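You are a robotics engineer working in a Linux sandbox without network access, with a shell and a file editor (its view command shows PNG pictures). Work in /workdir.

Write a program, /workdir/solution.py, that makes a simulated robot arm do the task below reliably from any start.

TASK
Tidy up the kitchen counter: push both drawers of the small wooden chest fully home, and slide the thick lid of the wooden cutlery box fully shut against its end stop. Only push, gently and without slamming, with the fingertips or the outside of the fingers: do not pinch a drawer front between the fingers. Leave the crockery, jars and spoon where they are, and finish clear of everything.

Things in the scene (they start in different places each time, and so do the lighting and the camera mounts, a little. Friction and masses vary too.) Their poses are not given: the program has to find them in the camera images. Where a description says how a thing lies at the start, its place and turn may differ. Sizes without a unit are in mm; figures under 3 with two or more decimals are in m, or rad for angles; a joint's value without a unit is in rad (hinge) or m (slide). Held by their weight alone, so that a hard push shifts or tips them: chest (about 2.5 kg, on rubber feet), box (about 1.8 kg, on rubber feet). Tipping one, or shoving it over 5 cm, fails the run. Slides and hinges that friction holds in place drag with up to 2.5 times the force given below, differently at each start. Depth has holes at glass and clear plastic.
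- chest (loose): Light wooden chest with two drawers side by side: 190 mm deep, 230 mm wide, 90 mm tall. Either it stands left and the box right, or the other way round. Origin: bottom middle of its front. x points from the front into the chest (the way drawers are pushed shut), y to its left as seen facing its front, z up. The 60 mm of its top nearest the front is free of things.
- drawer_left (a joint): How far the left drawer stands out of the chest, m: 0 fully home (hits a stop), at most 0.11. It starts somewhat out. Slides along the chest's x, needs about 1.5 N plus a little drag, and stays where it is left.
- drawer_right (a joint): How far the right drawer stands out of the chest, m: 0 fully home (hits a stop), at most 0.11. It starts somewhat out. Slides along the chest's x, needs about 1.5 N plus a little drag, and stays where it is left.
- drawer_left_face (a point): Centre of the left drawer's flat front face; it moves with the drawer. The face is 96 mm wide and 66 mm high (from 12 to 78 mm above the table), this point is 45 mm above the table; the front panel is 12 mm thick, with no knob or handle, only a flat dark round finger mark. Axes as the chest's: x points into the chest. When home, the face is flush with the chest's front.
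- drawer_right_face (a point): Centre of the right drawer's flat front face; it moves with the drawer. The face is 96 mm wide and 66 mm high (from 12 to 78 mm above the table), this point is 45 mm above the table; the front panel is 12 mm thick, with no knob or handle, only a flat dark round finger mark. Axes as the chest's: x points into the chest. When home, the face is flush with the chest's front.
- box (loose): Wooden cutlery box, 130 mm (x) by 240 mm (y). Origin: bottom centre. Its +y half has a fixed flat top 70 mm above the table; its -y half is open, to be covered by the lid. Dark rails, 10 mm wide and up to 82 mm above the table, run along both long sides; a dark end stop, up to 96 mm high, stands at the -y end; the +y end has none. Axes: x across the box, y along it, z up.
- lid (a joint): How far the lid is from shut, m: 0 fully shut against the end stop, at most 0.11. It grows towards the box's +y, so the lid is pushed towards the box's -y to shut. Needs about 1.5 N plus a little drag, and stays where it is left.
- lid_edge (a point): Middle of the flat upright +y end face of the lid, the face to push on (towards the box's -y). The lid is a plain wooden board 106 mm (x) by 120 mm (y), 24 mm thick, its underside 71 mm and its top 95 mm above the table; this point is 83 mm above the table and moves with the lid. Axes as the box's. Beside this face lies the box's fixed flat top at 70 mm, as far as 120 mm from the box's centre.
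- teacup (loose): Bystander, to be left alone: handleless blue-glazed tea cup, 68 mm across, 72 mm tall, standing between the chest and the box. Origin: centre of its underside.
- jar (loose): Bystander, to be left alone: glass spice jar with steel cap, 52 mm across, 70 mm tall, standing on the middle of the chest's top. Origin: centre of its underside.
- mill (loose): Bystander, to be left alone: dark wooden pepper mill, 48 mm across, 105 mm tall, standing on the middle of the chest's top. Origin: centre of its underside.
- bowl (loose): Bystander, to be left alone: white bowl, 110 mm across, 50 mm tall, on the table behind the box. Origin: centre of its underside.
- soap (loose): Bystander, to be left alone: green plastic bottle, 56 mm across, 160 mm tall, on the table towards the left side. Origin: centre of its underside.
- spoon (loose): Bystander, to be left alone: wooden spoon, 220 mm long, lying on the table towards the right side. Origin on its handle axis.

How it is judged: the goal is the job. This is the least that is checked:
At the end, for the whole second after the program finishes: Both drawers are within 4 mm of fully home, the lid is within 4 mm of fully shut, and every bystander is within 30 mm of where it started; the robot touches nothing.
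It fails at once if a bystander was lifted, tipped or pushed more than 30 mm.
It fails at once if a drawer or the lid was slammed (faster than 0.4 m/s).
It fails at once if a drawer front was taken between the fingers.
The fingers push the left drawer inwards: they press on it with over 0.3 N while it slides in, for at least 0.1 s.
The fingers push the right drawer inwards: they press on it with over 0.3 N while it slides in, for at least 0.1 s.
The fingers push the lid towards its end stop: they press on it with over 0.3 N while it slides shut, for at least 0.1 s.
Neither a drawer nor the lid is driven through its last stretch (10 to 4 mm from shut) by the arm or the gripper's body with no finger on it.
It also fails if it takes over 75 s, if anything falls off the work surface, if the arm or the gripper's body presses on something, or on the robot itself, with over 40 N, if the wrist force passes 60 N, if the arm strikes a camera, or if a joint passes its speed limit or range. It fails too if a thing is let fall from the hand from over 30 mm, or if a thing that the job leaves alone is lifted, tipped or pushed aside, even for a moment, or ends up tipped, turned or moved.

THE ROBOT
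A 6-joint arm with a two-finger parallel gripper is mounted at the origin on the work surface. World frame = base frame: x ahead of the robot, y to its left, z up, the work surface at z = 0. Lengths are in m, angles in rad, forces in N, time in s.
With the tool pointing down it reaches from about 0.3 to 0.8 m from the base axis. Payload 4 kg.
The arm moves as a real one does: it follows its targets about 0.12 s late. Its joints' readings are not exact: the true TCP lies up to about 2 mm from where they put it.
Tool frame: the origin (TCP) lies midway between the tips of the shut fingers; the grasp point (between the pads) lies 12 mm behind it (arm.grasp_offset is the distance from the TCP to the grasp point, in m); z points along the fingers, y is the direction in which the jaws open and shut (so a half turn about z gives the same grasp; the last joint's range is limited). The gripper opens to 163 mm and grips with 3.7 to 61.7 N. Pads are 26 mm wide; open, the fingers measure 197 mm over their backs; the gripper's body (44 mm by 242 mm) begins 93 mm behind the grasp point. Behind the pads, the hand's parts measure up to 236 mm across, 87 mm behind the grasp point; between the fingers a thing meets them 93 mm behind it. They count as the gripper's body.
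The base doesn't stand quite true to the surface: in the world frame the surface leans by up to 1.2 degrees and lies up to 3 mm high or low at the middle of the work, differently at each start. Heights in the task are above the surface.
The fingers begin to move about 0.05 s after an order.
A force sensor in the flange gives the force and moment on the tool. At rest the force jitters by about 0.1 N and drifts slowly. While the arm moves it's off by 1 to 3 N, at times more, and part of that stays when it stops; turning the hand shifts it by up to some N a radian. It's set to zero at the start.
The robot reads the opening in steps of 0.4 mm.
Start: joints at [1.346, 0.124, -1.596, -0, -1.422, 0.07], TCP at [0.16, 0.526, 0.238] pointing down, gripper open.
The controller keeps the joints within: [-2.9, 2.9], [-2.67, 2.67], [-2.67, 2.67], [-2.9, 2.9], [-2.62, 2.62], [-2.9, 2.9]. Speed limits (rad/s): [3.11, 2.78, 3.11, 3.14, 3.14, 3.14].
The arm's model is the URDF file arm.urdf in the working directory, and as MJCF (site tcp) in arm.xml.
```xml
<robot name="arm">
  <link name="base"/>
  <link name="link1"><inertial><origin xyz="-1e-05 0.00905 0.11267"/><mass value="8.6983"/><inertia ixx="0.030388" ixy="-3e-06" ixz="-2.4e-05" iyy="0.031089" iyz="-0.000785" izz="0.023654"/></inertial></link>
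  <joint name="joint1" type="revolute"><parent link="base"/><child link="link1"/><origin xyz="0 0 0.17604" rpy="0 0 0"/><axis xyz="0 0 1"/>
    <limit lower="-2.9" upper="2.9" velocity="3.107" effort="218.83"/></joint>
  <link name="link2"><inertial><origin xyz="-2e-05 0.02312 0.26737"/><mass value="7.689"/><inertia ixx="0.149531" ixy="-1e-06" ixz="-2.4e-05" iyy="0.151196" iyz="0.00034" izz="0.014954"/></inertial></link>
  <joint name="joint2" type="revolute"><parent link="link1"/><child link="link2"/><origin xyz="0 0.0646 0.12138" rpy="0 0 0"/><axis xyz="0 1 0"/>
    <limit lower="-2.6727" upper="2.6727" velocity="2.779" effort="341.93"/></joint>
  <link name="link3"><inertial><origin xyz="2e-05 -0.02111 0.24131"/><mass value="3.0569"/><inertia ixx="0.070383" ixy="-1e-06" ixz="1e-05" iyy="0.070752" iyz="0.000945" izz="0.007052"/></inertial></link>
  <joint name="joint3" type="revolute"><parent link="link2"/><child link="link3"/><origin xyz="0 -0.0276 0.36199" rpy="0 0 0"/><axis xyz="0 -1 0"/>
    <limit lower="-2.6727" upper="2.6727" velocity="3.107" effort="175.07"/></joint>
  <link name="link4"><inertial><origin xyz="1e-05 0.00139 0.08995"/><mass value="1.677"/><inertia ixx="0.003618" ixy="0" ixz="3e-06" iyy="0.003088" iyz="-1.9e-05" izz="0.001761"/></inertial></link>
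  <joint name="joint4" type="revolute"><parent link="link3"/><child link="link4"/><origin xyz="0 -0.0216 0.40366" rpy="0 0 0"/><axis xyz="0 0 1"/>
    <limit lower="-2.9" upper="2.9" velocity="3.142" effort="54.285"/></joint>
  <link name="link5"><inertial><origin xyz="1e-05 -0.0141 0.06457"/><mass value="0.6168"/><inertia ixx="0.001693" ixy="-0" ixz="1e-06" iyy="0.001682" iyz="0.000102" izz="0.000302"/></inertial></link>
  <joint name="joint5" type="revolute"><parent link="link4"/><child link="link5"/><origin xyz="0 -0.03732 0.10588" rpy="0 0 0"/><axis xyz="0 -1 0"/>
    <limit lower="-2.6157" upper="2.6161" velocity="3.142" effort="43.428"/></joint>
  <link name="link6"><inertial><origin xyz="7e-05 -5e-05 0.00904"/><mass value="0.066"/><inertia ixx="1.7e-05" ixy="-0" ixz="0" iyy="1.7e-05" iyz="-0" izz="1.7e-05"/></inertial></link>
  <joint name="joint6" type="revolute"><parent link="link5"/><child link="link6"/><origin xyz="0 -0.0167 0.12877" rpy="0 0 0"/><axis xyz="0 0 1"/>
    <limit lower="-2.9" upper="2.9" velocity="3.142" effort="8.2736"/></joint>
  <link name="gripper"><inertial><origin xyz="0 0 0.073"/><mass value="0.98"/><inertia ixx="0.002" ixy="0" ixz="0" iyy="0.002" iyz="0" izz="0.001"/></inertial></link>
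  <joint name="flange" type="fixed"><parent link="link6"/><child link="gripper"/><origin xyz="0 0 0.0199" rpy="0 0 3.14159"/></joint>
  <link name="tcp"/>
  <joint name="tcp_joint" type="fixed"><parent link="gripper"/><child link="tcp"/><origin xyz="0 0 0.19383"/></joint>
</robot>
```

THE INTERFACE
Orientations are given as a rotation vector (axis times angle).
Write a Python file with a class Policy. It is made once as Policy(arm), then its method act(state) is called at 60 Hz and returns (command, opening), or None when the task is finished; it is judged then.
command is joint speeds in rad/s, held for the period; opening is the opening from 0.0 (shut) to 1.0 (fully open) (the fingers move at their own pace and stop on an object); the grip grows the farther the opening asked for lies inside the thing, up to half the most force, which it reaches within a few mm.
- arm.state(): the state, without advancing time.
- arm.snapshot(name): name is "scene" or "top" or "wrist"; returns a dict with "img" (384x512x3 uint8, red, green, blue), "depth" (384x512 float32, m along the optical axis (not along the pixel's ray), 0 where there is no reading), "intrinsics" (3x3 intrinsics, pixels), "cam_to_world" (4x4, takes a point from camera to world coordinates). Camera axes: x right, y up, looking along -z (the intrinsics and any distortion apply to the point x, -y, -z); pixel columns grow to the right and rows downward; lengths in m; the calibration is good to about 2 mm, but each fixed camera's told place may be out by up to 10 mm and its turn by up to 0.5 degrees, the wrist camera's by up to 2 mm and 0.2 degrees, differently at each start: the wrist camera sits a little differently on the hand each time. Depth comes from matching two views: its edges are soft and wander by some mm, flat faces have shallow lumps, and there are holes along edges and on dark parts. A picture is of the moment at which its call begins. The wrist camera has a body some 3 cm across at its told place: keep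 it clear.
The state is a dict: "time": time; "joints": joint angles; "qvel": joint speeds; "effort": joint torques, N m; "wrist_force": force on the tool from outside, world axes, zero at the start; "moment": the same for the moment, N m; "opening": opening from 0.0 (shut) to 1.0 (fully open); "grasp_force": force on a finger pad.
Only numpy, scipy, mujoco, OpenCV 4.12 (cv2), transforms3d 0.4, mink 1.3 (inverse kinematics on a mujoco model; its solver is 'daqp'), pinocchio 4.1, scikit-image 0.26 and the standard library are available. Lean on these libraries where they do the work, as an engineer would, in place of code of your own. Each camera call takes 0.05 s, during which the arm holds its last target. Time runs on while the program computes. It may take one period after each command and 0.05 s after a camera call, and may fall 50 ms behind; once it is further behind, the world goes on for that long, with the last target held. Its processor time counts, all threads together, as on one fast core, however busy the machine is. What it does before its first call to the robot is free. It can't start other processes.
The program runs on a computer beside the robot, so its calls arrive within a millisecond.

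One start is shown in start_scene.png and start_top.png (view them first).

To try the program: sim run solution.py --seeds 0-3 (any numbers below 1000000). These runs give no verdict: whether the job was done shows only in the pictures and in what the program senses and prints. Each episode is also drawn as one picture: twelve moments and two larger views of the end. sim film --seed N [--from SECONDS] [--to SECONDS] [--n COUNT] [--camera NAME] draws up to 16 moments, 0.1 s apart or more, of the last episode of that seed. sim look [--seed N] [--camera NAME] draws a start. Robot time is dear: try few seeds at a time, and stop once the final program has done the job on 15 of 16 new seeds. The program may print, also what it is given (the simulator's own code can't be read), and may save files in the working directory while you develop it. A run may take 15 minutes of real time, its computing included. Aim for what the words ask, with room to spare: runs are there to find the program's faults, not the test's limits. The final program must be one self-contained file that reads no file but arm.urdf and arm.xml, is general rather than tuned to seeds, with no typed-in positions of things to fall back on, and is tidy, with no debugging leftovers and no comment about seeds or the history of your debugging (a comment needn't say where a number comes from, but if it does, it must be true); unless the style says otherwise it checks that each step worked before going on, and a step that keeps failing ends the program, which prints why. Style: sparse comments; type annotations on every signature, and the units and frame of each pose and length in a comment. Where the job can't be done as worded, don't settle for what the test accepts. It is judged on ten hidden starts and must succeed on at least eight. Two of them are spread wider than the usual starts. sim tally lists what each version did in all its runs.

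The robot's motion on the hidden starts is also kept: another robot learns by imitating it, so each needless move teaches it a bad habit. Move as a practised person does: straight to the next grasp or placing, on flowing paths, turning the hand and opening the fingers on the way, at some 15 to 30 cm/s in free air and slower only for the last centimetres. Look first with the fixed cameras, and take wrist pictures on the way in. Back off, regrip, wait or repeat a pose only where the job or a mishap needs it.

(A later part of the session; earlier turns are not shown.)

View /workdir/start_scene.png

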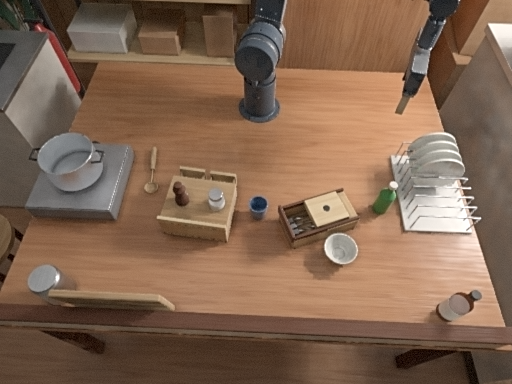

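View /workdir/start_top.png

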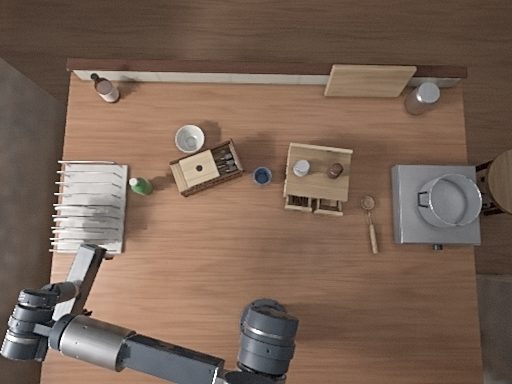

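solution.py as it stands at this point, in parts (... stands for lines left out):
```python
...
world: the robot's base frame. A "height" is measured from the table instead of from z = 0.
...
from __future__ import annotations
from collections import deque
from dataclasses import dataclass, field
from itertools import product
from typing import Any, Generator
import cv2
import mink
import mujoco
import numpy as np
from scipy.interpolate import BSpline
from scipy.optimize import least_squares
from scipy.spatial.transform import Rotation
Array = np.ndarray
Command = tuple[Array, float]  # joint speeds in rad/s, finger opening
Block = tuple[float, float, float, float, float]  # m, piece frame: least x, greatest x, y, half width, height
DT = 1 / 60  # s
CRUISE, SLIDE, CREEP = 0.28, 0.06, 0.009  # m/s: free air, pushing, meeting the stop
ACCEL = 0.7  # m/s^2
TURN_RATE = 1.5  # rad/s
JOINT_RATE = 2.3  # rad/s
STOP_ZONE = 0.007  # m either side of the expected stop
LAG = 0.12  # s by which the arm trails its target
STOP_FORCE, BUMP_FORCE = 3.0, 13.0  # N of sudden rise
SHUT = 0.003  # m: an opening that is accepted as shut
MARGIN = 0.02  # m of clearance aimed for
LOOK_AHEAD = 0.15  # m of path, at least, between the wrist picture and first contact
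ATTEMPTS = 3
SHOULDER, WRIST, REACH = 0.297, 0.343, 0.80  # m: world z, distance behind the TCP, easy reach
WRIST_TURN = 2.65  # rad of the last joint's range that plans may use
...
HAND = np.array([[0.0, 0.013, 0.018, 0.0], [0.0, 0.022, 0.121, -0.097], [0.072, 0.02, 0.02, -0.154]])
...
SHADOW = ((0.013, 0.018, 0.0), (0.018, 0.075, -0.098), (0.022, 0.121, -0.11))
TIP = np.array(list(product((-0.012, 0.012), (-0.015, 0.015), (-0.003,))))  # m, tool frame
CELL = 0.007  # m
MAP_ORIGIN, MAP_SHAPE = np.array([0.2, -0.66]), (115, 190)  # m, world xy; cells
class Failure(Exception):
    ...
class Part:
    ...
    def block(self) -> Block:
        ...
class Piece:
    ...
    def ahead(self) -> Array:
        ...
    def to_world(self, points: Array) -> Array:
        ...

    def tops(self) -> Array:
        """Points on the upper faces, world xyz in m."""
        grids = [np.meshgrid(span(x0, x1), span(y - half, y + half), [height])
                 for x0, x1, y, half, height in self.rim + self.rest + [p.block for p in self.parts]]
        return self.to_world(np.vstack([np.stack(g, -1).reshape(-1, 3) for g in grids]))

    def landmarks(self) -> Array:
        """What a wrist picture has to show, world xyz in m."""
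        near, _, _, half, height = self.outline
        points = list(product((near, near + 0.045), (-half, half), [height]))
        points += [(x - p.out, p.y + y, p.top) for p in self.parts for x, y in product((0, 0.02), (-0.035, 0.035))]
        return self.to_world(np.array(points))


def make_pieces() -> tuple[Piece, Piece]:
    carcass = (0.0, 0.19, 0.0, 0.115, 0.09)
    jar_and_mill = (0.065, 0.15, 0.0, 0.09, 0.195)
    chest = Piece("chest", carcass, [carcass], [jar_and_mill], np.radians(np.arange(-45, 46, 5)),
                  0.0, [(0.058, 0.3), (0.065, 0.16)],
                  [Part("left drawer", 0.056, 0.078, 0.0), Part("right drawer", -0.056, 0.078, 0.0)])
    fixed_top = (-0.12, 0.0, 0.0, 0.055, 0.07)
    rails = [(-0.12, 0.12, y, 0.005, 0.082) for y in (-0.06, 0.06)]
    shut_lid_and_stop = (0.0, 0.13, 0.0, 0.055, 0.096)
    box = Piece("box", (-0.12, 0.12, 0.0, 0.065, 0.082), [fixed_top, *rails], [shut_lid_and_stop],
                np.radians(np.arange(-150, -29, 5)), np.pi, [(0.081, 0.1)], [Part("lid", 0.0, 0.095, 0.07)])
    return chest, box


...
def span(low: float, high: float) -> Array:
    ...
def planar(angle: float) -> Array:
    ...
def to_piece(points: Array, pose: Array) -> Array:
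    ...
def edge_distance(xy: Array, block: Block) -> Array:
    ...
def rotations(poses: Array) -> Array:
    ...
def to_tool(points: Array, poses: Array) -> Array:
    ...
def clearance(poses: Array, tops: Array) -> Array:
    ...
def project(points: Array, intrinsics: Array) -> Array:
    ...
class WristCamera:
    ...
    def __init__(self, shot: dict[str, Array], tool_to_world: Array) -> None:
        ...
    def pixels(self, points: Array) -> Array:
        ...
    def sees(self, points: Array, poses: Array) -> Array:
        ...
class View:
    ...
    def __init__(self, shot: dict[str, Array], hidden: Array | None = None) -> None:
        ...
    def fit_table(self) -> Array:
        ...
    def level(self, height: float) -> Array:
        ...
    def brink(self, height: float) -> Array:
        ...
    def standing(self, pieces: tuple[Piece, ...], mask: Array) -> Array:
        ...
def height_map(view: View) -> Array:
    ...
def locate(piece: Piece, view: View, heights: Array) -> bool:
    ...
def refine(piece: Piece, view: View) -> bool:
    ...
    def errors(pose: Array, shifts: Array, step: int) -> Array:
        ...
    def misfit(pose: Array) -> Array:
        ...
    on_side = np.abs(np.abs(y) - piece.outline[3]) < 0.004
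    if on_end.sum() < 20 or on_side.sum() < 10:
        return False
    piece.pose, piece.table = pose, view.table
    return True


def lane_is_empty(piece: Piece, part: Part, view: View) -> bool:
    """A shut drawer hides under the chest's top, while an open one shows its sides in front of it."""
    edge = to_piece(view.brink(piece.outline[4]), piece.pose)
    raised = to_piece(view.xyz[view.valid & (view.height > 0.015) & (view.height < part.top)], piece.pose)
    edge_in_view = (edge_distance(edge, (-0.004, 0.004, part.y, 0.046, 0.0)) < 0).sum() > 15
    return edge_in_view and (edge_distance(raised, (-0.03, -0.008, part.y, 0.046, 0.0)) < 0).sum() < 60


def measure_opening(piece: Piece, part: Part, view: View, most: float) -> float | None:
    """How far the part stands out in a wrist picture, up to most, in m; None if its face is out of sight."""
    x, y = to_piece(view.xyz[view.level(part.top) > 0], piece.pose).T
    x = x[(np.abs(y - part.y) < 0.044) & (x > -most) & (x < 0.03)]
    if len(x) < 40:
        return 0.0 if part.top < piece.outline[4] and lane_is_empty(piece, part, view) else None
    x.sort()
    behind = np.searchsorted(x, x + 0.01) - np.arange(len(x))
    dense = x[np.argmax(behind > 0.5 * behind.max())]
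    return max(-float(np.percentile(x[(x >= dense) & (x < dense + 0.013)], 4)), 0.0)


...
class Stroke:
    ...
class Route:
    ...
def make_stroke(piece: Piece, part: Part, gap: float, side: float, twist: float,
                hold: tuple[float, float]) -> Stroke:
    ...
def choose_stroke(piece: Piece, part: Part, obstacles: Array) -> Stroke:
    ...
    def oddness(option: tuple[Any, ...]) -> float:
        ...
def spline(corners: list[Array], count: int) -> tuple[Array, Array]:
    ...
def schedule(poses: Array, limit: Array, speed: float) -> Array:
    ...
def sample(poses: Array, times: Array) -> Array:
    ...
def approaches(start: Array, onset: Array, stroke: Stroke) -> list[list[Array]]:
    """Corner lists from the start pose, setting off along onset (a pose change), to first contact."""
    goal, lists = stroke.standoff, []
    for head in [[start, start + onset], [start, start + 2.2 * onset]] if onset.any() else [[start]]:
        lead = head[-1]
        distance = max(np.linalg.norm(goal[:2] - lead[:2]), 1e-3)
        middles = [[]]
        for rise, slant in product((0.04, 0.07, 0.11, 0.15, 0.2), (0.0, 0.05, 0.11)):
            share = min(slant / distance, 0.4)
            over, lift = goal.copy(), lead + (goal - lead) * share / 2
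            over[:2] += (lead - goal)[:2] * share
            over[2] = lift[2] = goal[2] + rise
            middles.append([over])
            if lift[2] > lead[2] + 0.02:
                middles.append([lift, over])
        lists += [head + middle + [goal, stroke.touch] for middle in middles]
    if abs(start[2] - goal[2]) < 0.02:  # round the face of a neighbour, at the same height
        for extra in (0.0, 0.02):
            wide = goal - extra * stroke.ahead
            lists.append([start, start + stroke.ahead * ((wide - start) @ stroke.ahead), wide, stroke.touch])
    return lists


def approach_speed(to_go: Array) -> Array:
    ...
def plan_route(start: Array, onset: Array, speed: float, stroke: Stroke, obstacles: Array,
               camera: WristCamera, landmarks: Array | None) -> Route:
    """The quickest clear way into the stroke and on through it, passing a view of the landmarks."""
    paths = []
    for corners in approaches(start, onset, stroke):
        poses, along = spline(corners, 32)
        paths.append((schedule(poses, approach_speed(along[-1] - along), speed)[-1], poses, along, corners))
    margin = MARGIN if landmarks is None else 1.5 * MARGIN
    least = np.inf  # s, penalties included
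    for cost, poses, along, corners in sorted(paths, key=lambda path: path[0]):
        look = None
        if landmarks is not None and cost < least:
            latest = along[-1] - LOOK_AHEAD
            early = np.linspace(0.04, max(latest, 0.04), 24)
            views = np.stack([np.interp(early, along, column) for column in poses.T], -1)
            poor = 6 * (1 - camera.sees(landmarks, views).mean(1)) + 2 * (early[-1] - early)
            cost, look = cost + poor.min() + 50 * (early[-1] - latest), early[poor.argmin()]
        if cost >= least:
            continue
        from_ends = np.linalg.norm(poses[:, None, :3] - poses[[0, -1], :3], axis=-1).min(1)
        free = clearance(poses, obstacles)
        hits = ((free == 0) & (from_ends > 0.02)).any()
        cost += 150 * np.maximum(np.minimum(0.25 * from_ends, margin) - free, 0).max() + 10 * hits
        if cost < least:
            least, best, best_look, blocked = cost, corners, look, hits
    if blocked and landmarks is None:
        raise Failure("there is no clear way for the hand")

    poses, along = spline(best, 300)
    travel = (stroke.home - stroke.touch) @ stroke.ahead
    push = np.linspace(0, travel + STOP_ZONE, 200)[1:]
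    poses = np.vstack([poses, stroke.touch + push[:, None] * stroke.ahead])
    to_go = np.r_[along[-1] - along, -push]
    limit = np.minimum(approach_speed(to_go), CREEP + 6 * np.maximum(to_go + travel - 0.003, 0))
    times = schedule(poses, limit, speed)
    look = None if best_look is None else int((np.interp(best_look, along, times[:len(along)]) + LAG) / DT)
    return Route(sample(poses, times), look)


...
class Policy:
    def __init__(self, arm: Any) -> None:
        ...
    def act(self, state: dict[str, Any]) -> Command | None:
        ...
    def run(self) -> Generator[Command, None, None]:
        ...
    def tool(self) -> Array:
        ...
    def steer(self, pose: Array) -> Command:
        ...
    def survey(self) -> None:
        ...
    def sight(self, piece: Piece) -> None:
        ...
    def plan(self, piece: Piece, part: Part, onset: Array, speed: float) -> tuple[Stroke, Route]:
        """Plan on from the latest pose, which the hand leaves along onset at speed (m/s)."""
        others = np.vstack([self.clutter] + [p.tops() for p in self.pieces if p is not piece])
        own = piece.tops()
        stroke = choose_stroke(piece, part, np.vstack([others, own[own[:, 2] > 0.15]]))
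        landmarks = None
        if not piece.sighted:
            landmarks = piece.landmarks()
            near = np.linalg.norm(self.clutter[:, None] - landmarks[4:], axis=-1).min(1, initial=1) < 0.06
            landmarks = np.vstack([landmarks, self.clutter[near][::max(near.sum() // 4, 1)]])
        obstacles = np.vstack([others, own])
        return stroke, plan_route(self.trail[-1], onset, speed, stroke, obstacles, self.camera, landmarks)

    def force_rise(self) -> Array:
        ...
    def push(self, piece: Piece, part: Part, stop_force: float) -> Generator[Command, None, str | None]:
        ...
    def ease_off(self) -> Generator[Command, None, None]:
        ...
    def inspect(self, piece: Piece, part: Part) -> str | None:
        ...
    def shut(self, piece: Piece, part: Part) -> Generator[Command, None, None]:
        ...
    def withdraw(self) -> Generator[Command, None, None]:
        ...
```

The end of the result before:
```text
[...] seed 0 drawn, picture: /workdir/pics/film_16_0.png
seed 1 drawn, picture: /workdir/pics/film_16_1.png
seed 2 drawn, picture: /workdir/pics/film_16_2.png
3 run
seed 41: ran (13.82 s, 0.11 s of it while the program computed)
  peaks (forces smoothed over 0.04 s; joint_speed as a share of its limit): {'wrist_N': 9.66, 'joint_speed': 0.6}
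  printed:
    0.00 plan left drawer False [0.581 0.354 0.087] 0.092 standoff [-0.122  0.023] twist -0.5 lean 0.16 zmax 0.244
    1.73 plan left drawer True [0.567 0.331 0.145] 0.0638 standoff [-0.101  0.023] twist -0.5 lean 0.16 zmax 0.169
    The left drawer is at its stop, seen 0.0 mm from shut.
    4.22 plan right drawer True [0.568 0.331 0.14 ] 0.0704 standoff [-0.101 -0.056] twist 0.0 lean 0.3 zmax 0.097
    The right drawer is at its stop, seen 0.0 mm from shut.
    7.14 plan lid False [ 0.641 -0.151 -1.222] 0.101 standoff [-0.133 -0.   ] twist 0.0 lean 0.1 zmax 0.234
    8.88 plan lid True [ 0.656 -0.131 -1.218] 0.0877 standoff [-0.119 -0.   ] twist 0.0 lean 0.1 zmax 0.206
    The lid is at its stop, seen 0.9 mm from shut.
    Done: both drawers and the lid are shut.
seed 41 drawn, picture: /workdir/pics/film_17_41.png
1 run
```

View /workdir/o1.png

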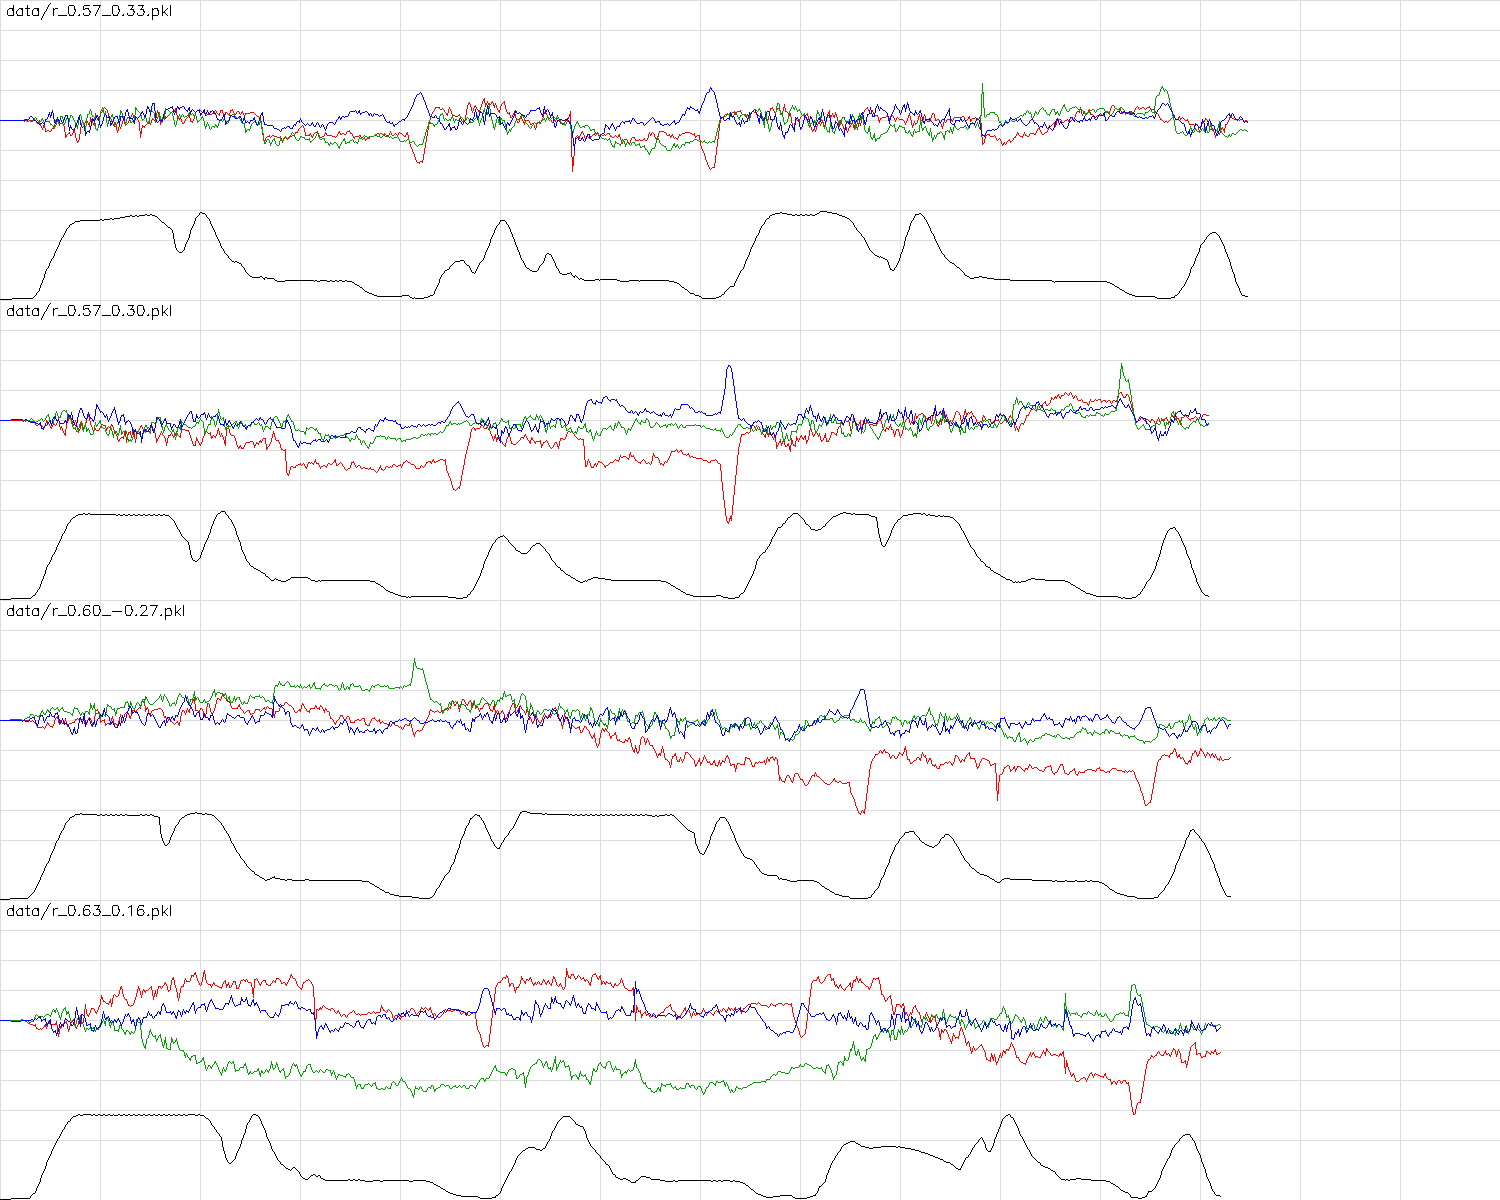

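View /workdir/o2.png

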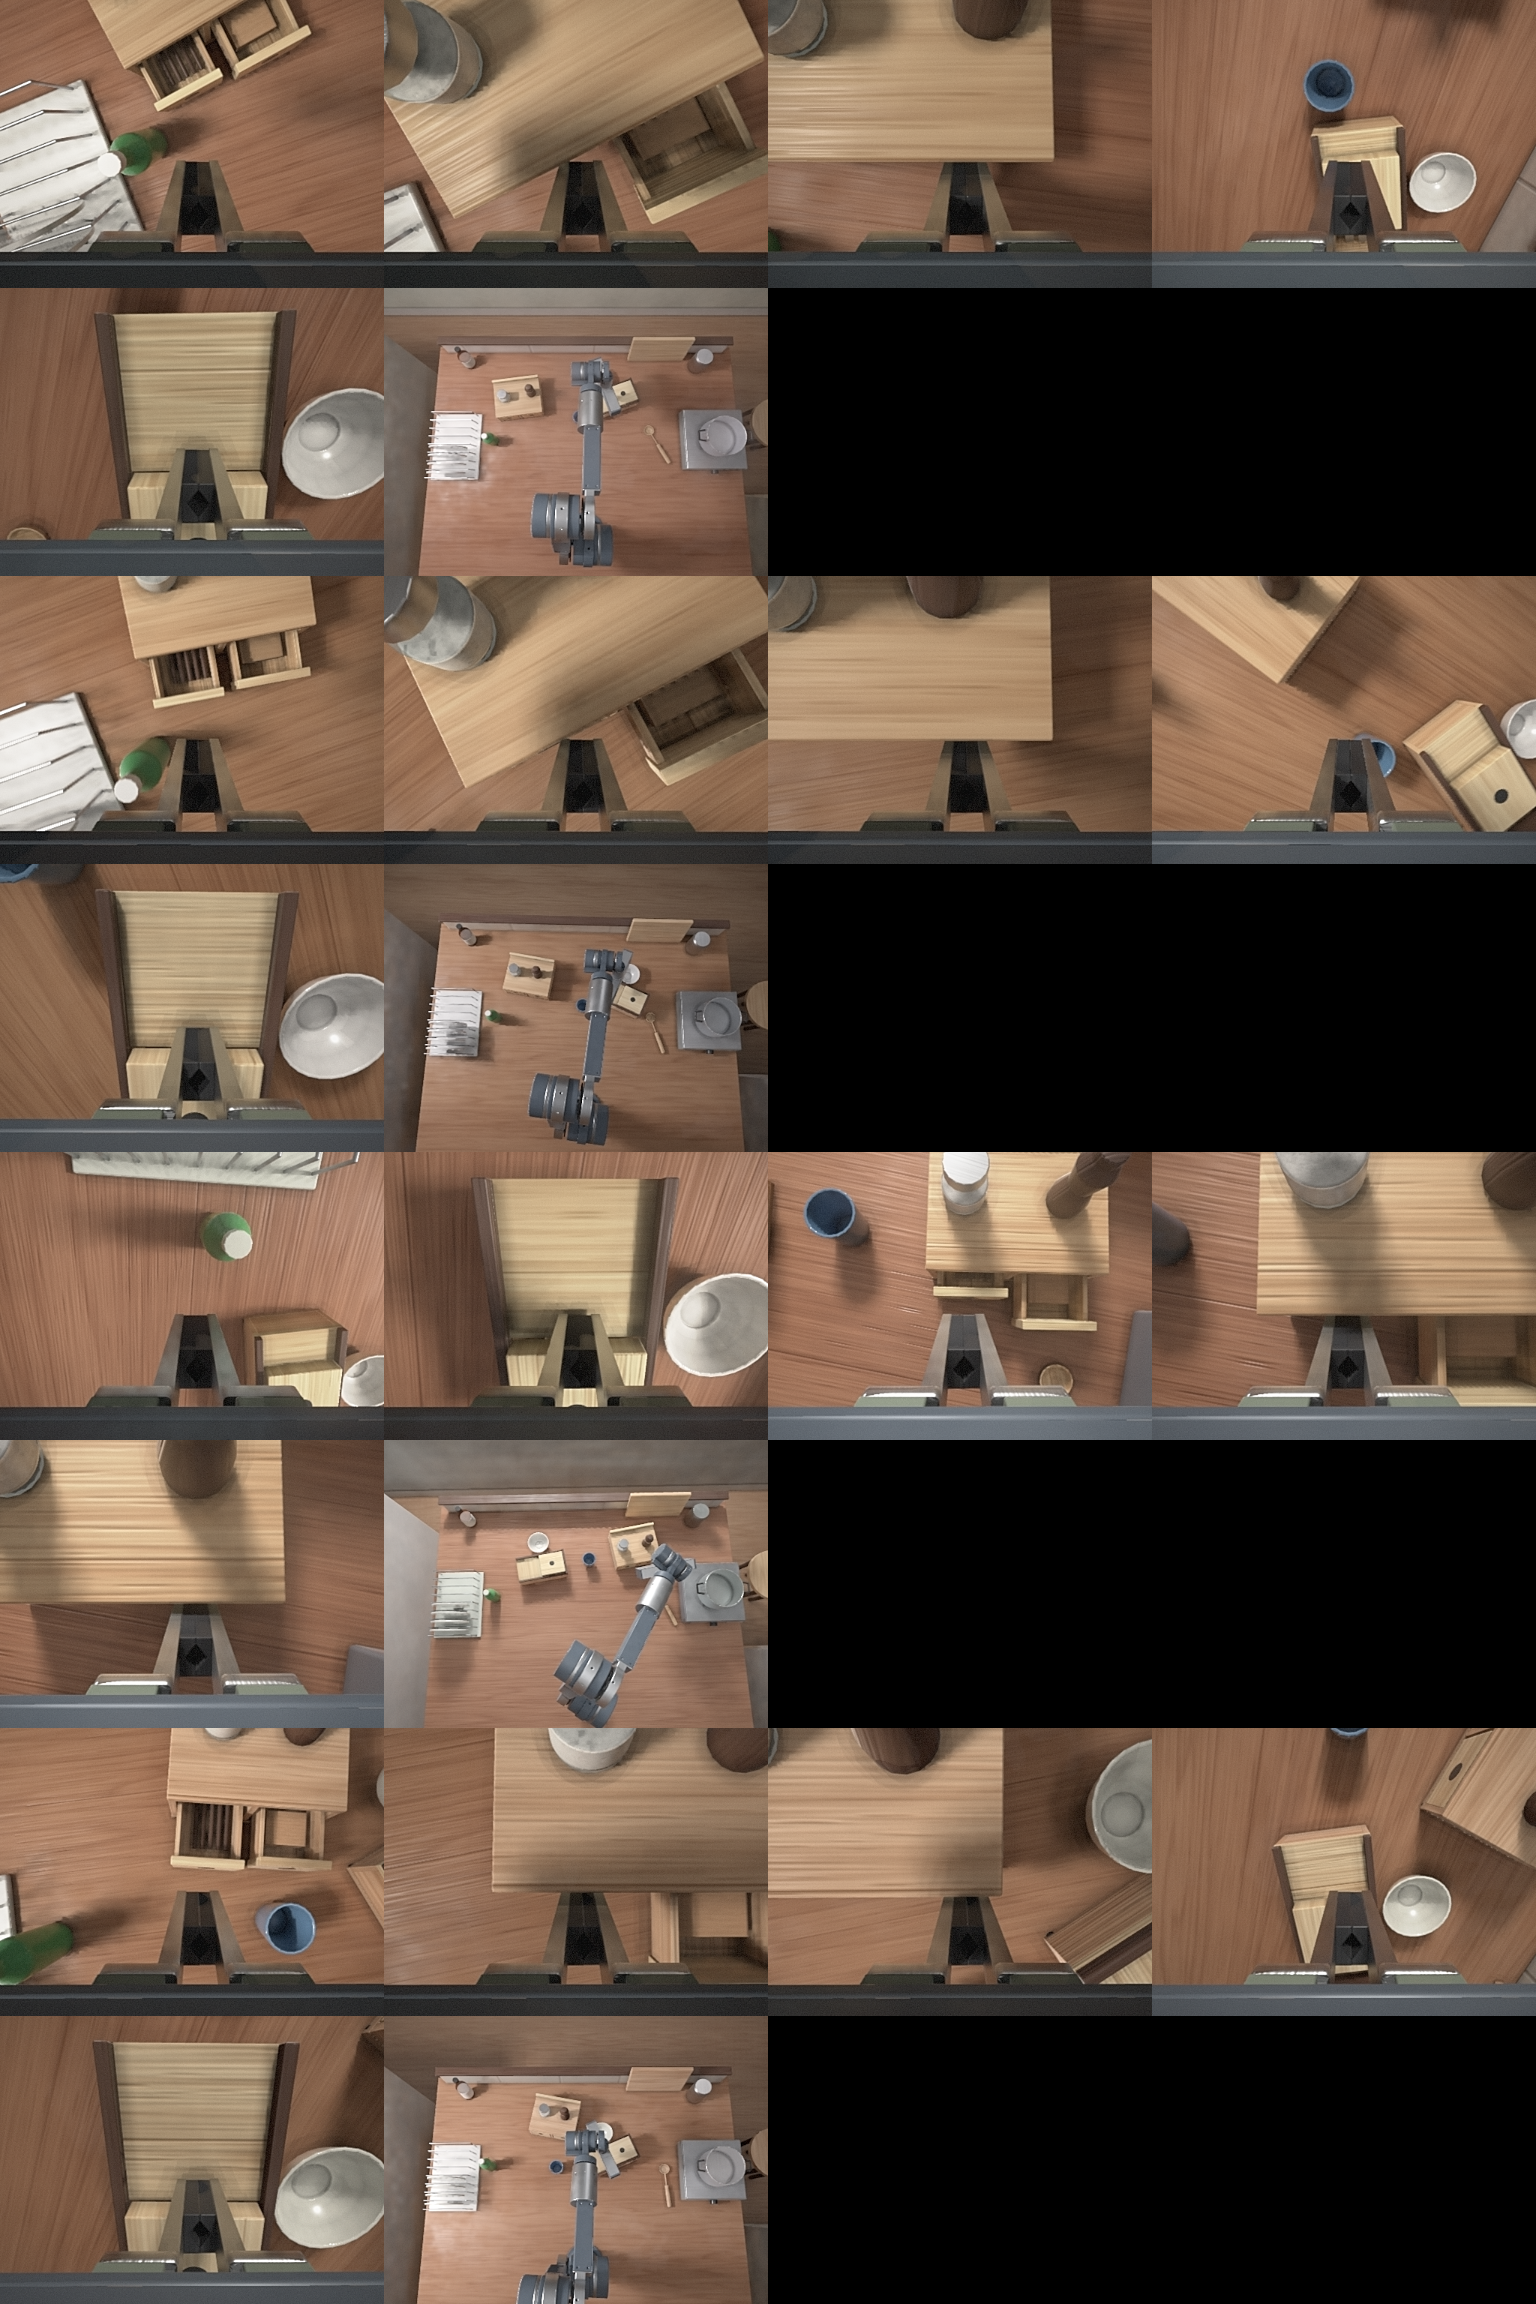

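```bash
cd /workdir; cat > paths.py <<'E'
import pickle,sys,time,numpy as np,cv2,solution as S
np.set_printoptions(precision=3,suppress=True,linewidth=160)
class Arm:
    def __init__(s,d):s.d=d
    def snapshot(s,n):return s.d[n]
ims=[]
for i in range(8):
    d=pickle.load(open(f'data/s{i}.pkl','rb'));P=S.Policy(Arm(d));P.actual.update(d['state']['joints']);P.survey()
    im=np.full((400,760,3),255,np.uint8)
    top=lambda p:np.int32(np.c_[(.6-p[:,1])*700,(.85-p[:,0])*350]);side=lambda p:np.int32(np.c_[(.6-p[:,1])*700,398-p[:,2]*700])
    ob=np.vstack([P.clutter[abs(P.clutter[:,1])<.5]]+[p.tops() for p in P.pieces]);ob=ob[ob[:,0]<.85]
    for f in(top,side):
        for u in f(ob):cv2.circle(im,tuple(map(int,u)),1,(200,200,200))
    out=[]
    for pc in sorted(P.pieces,key=lambda p:-p.pose[1]):
        for q in pc.parts:
            t=time.process_time();st,r=P.plan(pc,q,P.backwards,.06*P.backwards.any());t=time.process_time()-t
            out.append((round(t,3),len(r.poses),float(r.poses[:,2].max().round(3)),None if r.look is None else float(P.camera.sees(pc.landmarks(),r.poses[r.look-7][None]).mean().round(2))))
            for f in(top,side):
                for u in f(r.poses[::3]):cv2.circle(im,tuple(map(int,u)),1,(200,0,0))
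                if r.look:cv2.circle(im,tuple(map(int,f(r.poses[r.look-7][None])[0])),5,(0,0,255))
            P.trail.append(st.home-.005*st.ahead);P.backwards=np.r_[0,0,.003,0,0,0]-.016*st.ahead;q.out=0;pc.sighted=True
    print(i,out);ims.append(im)
cv2.imwrite('o1.png',np.vstack([np.hstack(ims[i:i+2]) for i in range(0,8,2)]))
E
OMP_NUM_THREADS=1 OPENBLAS_NUM_THREADS=1 python paths.py
```

View /workdir/o1.png

```text
0 [(0.013, 341, 0.243, 1.0), (0.038, 236, 0.1, None), (0.028, 269, 0.231, 0.75)]
1 [(0.009, 296, 0.238, 1.0), (0.046, 323, 0.249, 1.0), (0.013, 231, 0.05, None)]
2 [(0.022, 297, 0.248, 0.92), (0.016, 220, 0.121, None), (0.043, 291, 0.236, 0.88)]
3 [(0.009, 335, 0.238, 1.0), (0.033, 272, 0.22, 1.0), (0.012, 212, 0.067, None)]
4 [(0.01, 302, 0.242, 1.0), (0.013, 241, 0.06, None), (0.031, 286, 0.192, 0.88)]
5 [(0.007, 302, 0.238, 1.0), (0.044, 383, 0.248, 1.0), (0.014, 229, 0.099, None)]
6 [(0.01, 309, 0.241, 1.0), (0.011, 190, 0.058, None), (0.02, 339, 0.282, 1.0)]
7 [(0.013, 295, 0.256, 1.0), (0.044, 299, 0.214, 1.0), (0.012, 212, 0.06, None)]
```

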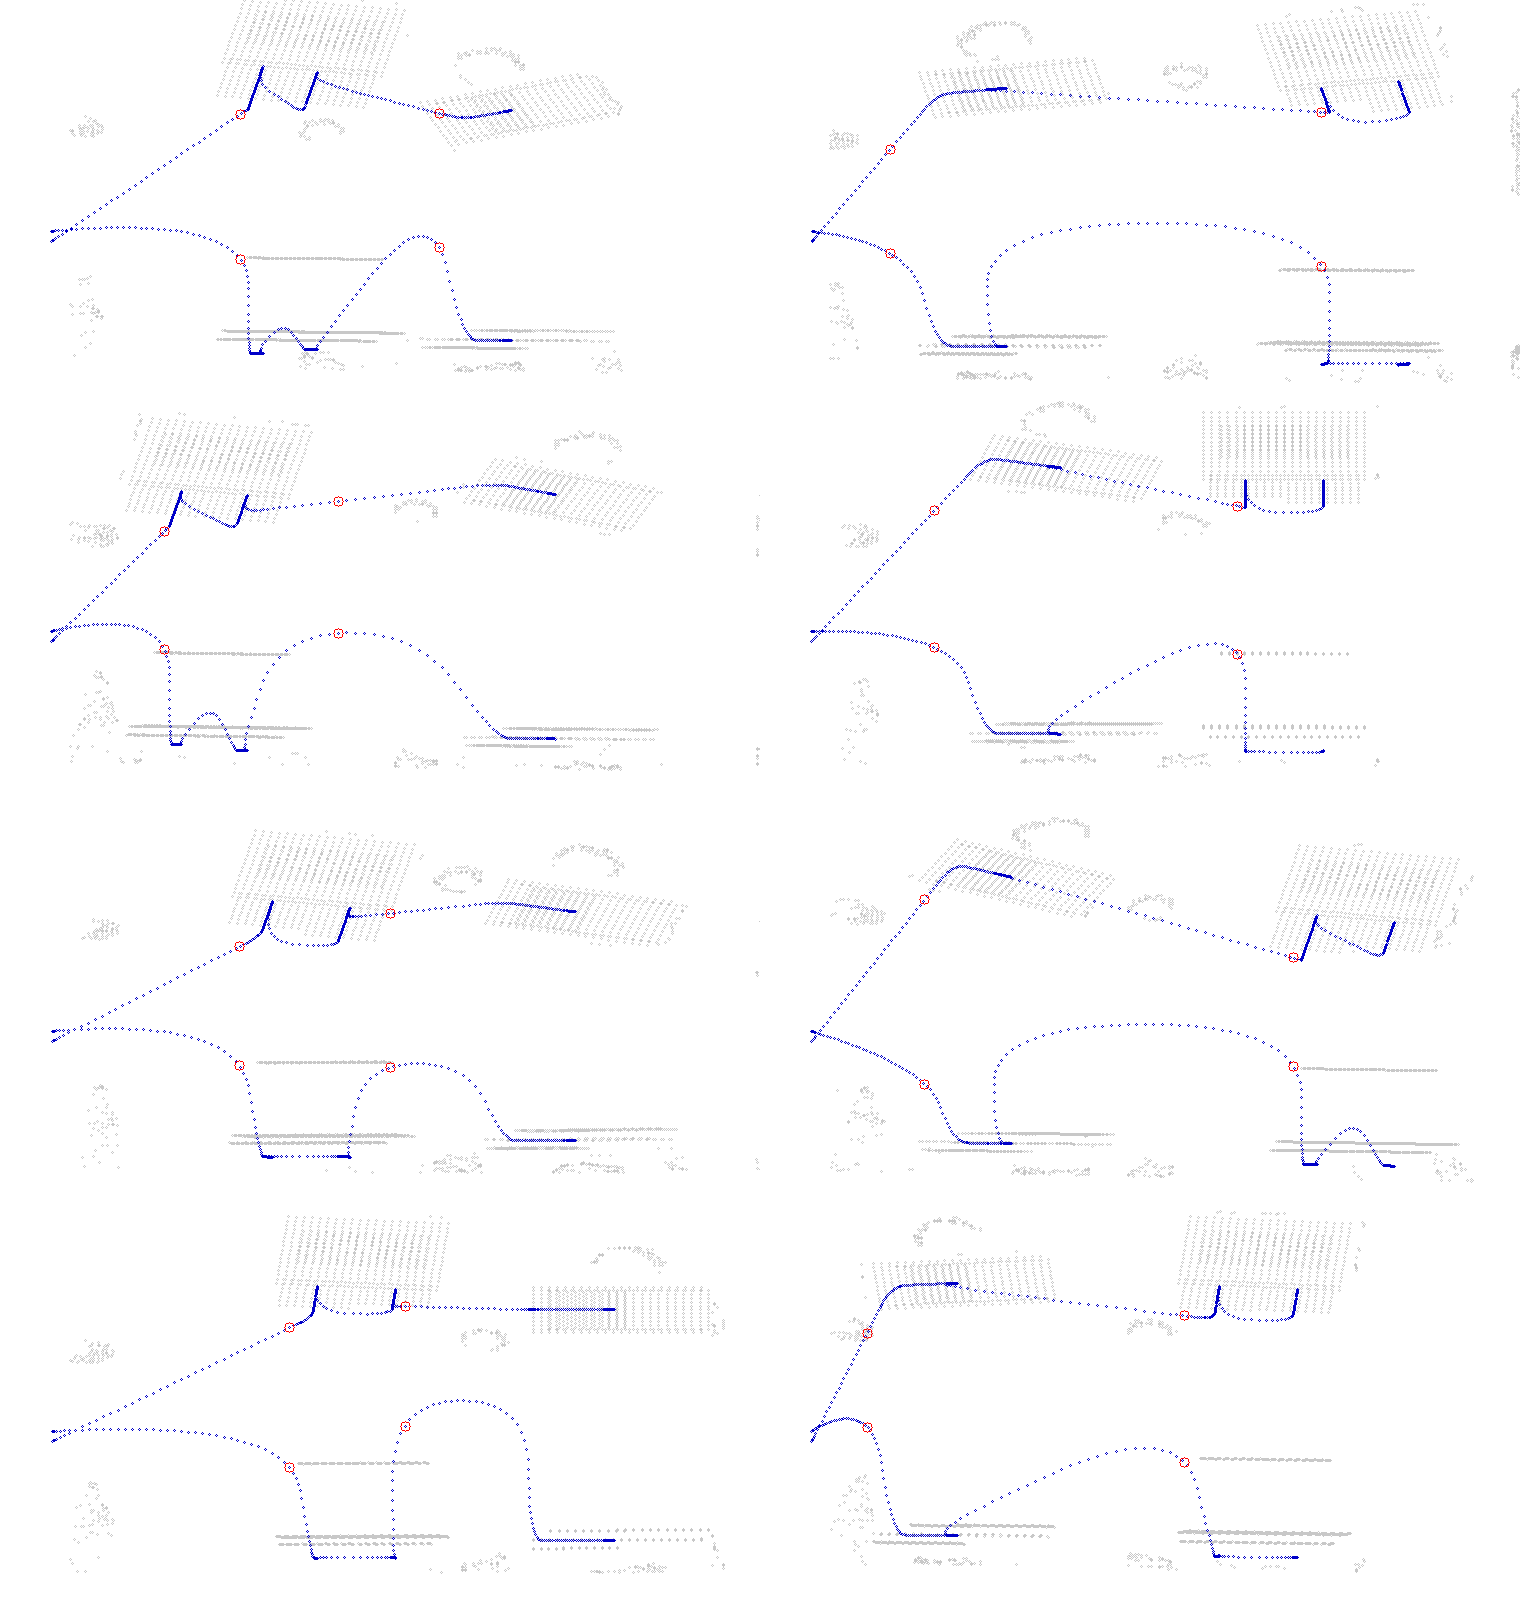

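```bash
cd /workdir; cat > edit3.py <<'E'
exec(open('edit1.py').read().split('R("0.28')[0])
between("    def landmarks(","def make_pieces",'''    def landmarks(self) -> Array:
        """Edges for a wrist picture to show, world xyz in m, indexed [thing, side, end of the edge]."""
        near, _, _, half, height = self.outline
        things = [[[(x, y, height) for x in (near, near + 0.05)] for y in (-half, half)]]
        things += [[[(x - part.out, part.y + y, part.top) for x in (0, 0.025)] for y in (-0.035, 0.035)]
                   for part in self.parts]
        return self.to_world(np.array(things))


''')
R("""            poor = 6 * (1 - camera.sees(landmarks, views).mean(1)) + 2 * (early[-1] - early)
""","""            seen = camera.sees(landmarks.reshape(-1, 3), views).reshape(len(views), -1, 2, 2)
            poor = 0.08 * (~seen).sum((1, 2, 3)) + 3 * (~seen.all(3).any(2)).sum(1) + 1.5 * (early[-1] - early)
""")
between("            near = np.linalg.norm(self.clutter[:, None]","        obstacles = np.vstack","""            faces = landmarks[1:, :, 0].reshape(-1, 3)
            near = self.clutter[np.linalg.norm(self.clutter[:, None] - faces, axis=-1).min(1) < 0.06]
            if len(near) >= 4:
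                spread = near[np.linspace(0, len(near) - 1, 4).astype(int)]
                landmarks = np.vstack([landmarks, spread.reshape(1, 2, 2, 3)])
""")
between("            share = min(slant","        lists += [head","""            over = goal.copy()
            over[:2] += (lead - goal)[:2] * min(slant / distance, 0.4)
            over[2] += rise
            middles.append([over])
            if over[2] > lead[2] + 0.02:
                lift = lead + (goal - lead) * min(slant / distance, 0.4) / 2
                lift[2] = over[2] if rise < 0.1 else (lead[2] + 2 * over[2]) / 3
                middles.append([lift, over])
""")
R("product((0.04, 0.07, 0.11, 0.15, 0.2), (0.0, 0.05, 0.11))","product((0.04, 0.07, 0.1, 0.13, 0.165, 0.22), (0.0, 0.05, 0.11))")
R("spline(corners, 32)","spline(corners, 40)")
R("""    return max(-float(np.percentile(x[(x >= dense) & (x < dense + 0.013)], 4)), 0.0)
""","""    front = float(np.percentile(x[(x >= dense) & (x < dense + 0.013)], 4))
    face = (front - 0.003, front + 0.003, part.y, 0.044, part.top)
    if front < -0.01 and count_inside(view.brink(part.top), piece, face) < 6:
        return None
    return max(-front, 0.0)
""")
between("    edge = to_piece(view.brink","def measure_opening","""    raised = view.xyz[view.valid & (view.height > 0.015) & (view.height < part.top)]
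    return (count_inside(view.brink(piece.outline[4]), piece, (-0.004, 0.004, part.y, 0.046, 0.0)) > 15
            and count_inside(raised, piece, (-0.03, -0.008, part.y, 0.046, 0.0)) < 60)


""")
R("def lane_is_empty",'''def count_inside(points: Array, piece: Piece, block: Block) -> int:
    """How many world points (m) lie within the block's outline."""
    return int((edge_distance(to_piece(points, piece.pose), block) < 0).sum())


def lane_is_empty''')
open('solution.py','w').write(s)
E
python edit3.py; sed -i 's/pc.landmarks(),/pc.landmarks().reshape(-1,3),/' paths.py; sed -i "s#data/r_{f}#data/old/r_{f}#" off.py; export OMP_NUM_THREADS=1 OPENBLAS_NUM_THREADS=1; python paths.py; python off.py | sed 's/np.float64//g' | tail -49 | grep -v '^   '
```

View /workdir/o1.png

```text
0 [(0.015, 338, 0.238, 0.92), (0.04, 236, 0.1, None), (0.031, 264, 0.205, 0.62)]
1 [(0.012, 297, 0.238, 1.0), (0.045, 277, 0.166, 0.67), (0.017, 231, 0.05, None)]
2 [(0.021, 292, 0.258, 0.83), (0.02, 220, 0.121, None), (0.058, 287, 0.198, 0.5)]
3 [(0.01, 331, 0.238, 0.88), (0.038, 244, 0.156, 0.67), (0.016, 212, 0.067, None)]
4 [(0.013, 304, 0.249, 1.0), (0.017, 241, 0.06, None), (0.035, 270, 0.122, 0.38)]
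5 [(0.009, 301, 0.238, 1.0), (0.051, 368, 0.244, 0.92), (0.019, 229, 0.099, None)]
6 [(0.013, 303, 0.248, 1.0), (0.014, 190, 0.058, None), (0.022, 294, 0.177, 0.38)]
7 [(0.015, 291, 0.241, 1.0), (0.045, 281, 0.15, 0.67), (0.015, 212, 0.06, None)]
0.15 0 False [ 0.652  0.168 -0.175] [ 652.443  168.497 -174.533] [0.10504193361906357, 0.09908447970556448] 0.014
0.15 1 True [ 0.652  0.168 -0.175] [ 626.596  163.878 -186.009] [0.0817821854705062, 0.07405679429755126] 0.012
0.15 2 True [ 0.536 -0.135 -1.222] [  519.833  -134.451 -1154.439] [None] 0.012
0.15 3 True [ 0.536 -0.135 -1.222] [  522.053  -132.467 -1136.772] [0.03587539444560523] 0.014
0.15 4 True [ 0.536 -0.135 -1.222] [  521.818  -132.167 -1143.867] [0.03538096163944772] 0.012
-0.24 0 False [ 0.617 -0.256  0.175] [ 617.443 -256.497  174.533] [0.04480724144646364, None] 0.01
-0.24 1 True [ 0.617 -0.256  0.175] [ 606.35  -274.498  192.439] [0.03218225013590696, 0.07179916993245] 0.009
-0.24 2 False [ 0.599  0.243 -1.396] [  599.      243.    -1396.263] [0.05124831955885016] 0.014
-0.24 3 True [ 0.599  0.243 -1.396] [  601.521   226.339 -1377.648] [0.0678605472769295] 0.016
-0.24 4 True [ 0.599  0.243 -1.396] [  601.208   226.67  -1382.783] [0.06743087260254527] 0.012
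replay
0.63_0.16 chest True [ 652.443  168.497 -174.533] [ 626.856  164.433 -180.37 ] [[81.7, 75.1], [None, None]]
0.63_0.16 chest True [ 626.856  164.433 -180.37 ] [ 626.48   162.964 -181.526] [[0.0, None], [0.0, None]]
0.63_0.16 chest True [ 626.48   162.964 -181.526] [ 626.122  162.91  -179.52 ] [[0.0, None], [0.0, None]]
0.63_0.16 chest True [ 626.122  162.91  -179.52 ] [ 625.639  164.834 -181.933] [[None, None], [None, None]]
0.63_0.16 box True [  536.    -135.   -1221.73] [  522.052  -132.996 -1142.663] [[34.9], [34.6]]
0.63_0.16 box True [  522.052  -132.996 -1142.663] [  520.574  -133.6   -1157.596] [[0.3], [0.3]]
0.57_0.33 chest True [581.362 353.72   87.266] [567.205 331.562 144.494] [[64.2, 70.5], [None, None]]
0.57_0.33 chest True [567.205 331.562 144.494] [567.898 331.375 141.737] [[0.0, 70.2], [0.0, None]]
0.57_0.33 chest True [567.898 331.375 141.737] [566.767 332.883 141.77 ] [[0.0, 0.0], [0.0, 0.0]]
0.57_0.33 box True [  655.    -128.   -1221.73] [  655.779  -130.346 -1210.443] [[88.3], [None]]
0.57_0.33 box True [  655.779  -130.346 -1210.443] [  656.42   -129.766 -1201.629] [[0.9], [0.9]]
0.61_-0.26 box True [  599.      243.    -1396.263] [  601.717   227.836 -1383.419] [[67.4], [None]]
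0.61_-0.26 box True [  601.717   227.836 -1383.419] [  601.258   228.05  -1387.841] [[67.2], [None]]
0.61_-0.26 box True [  601.258   228.05  -1387.841] [  601.349   227.987 -1385.596] [[67.5], [None]]
```

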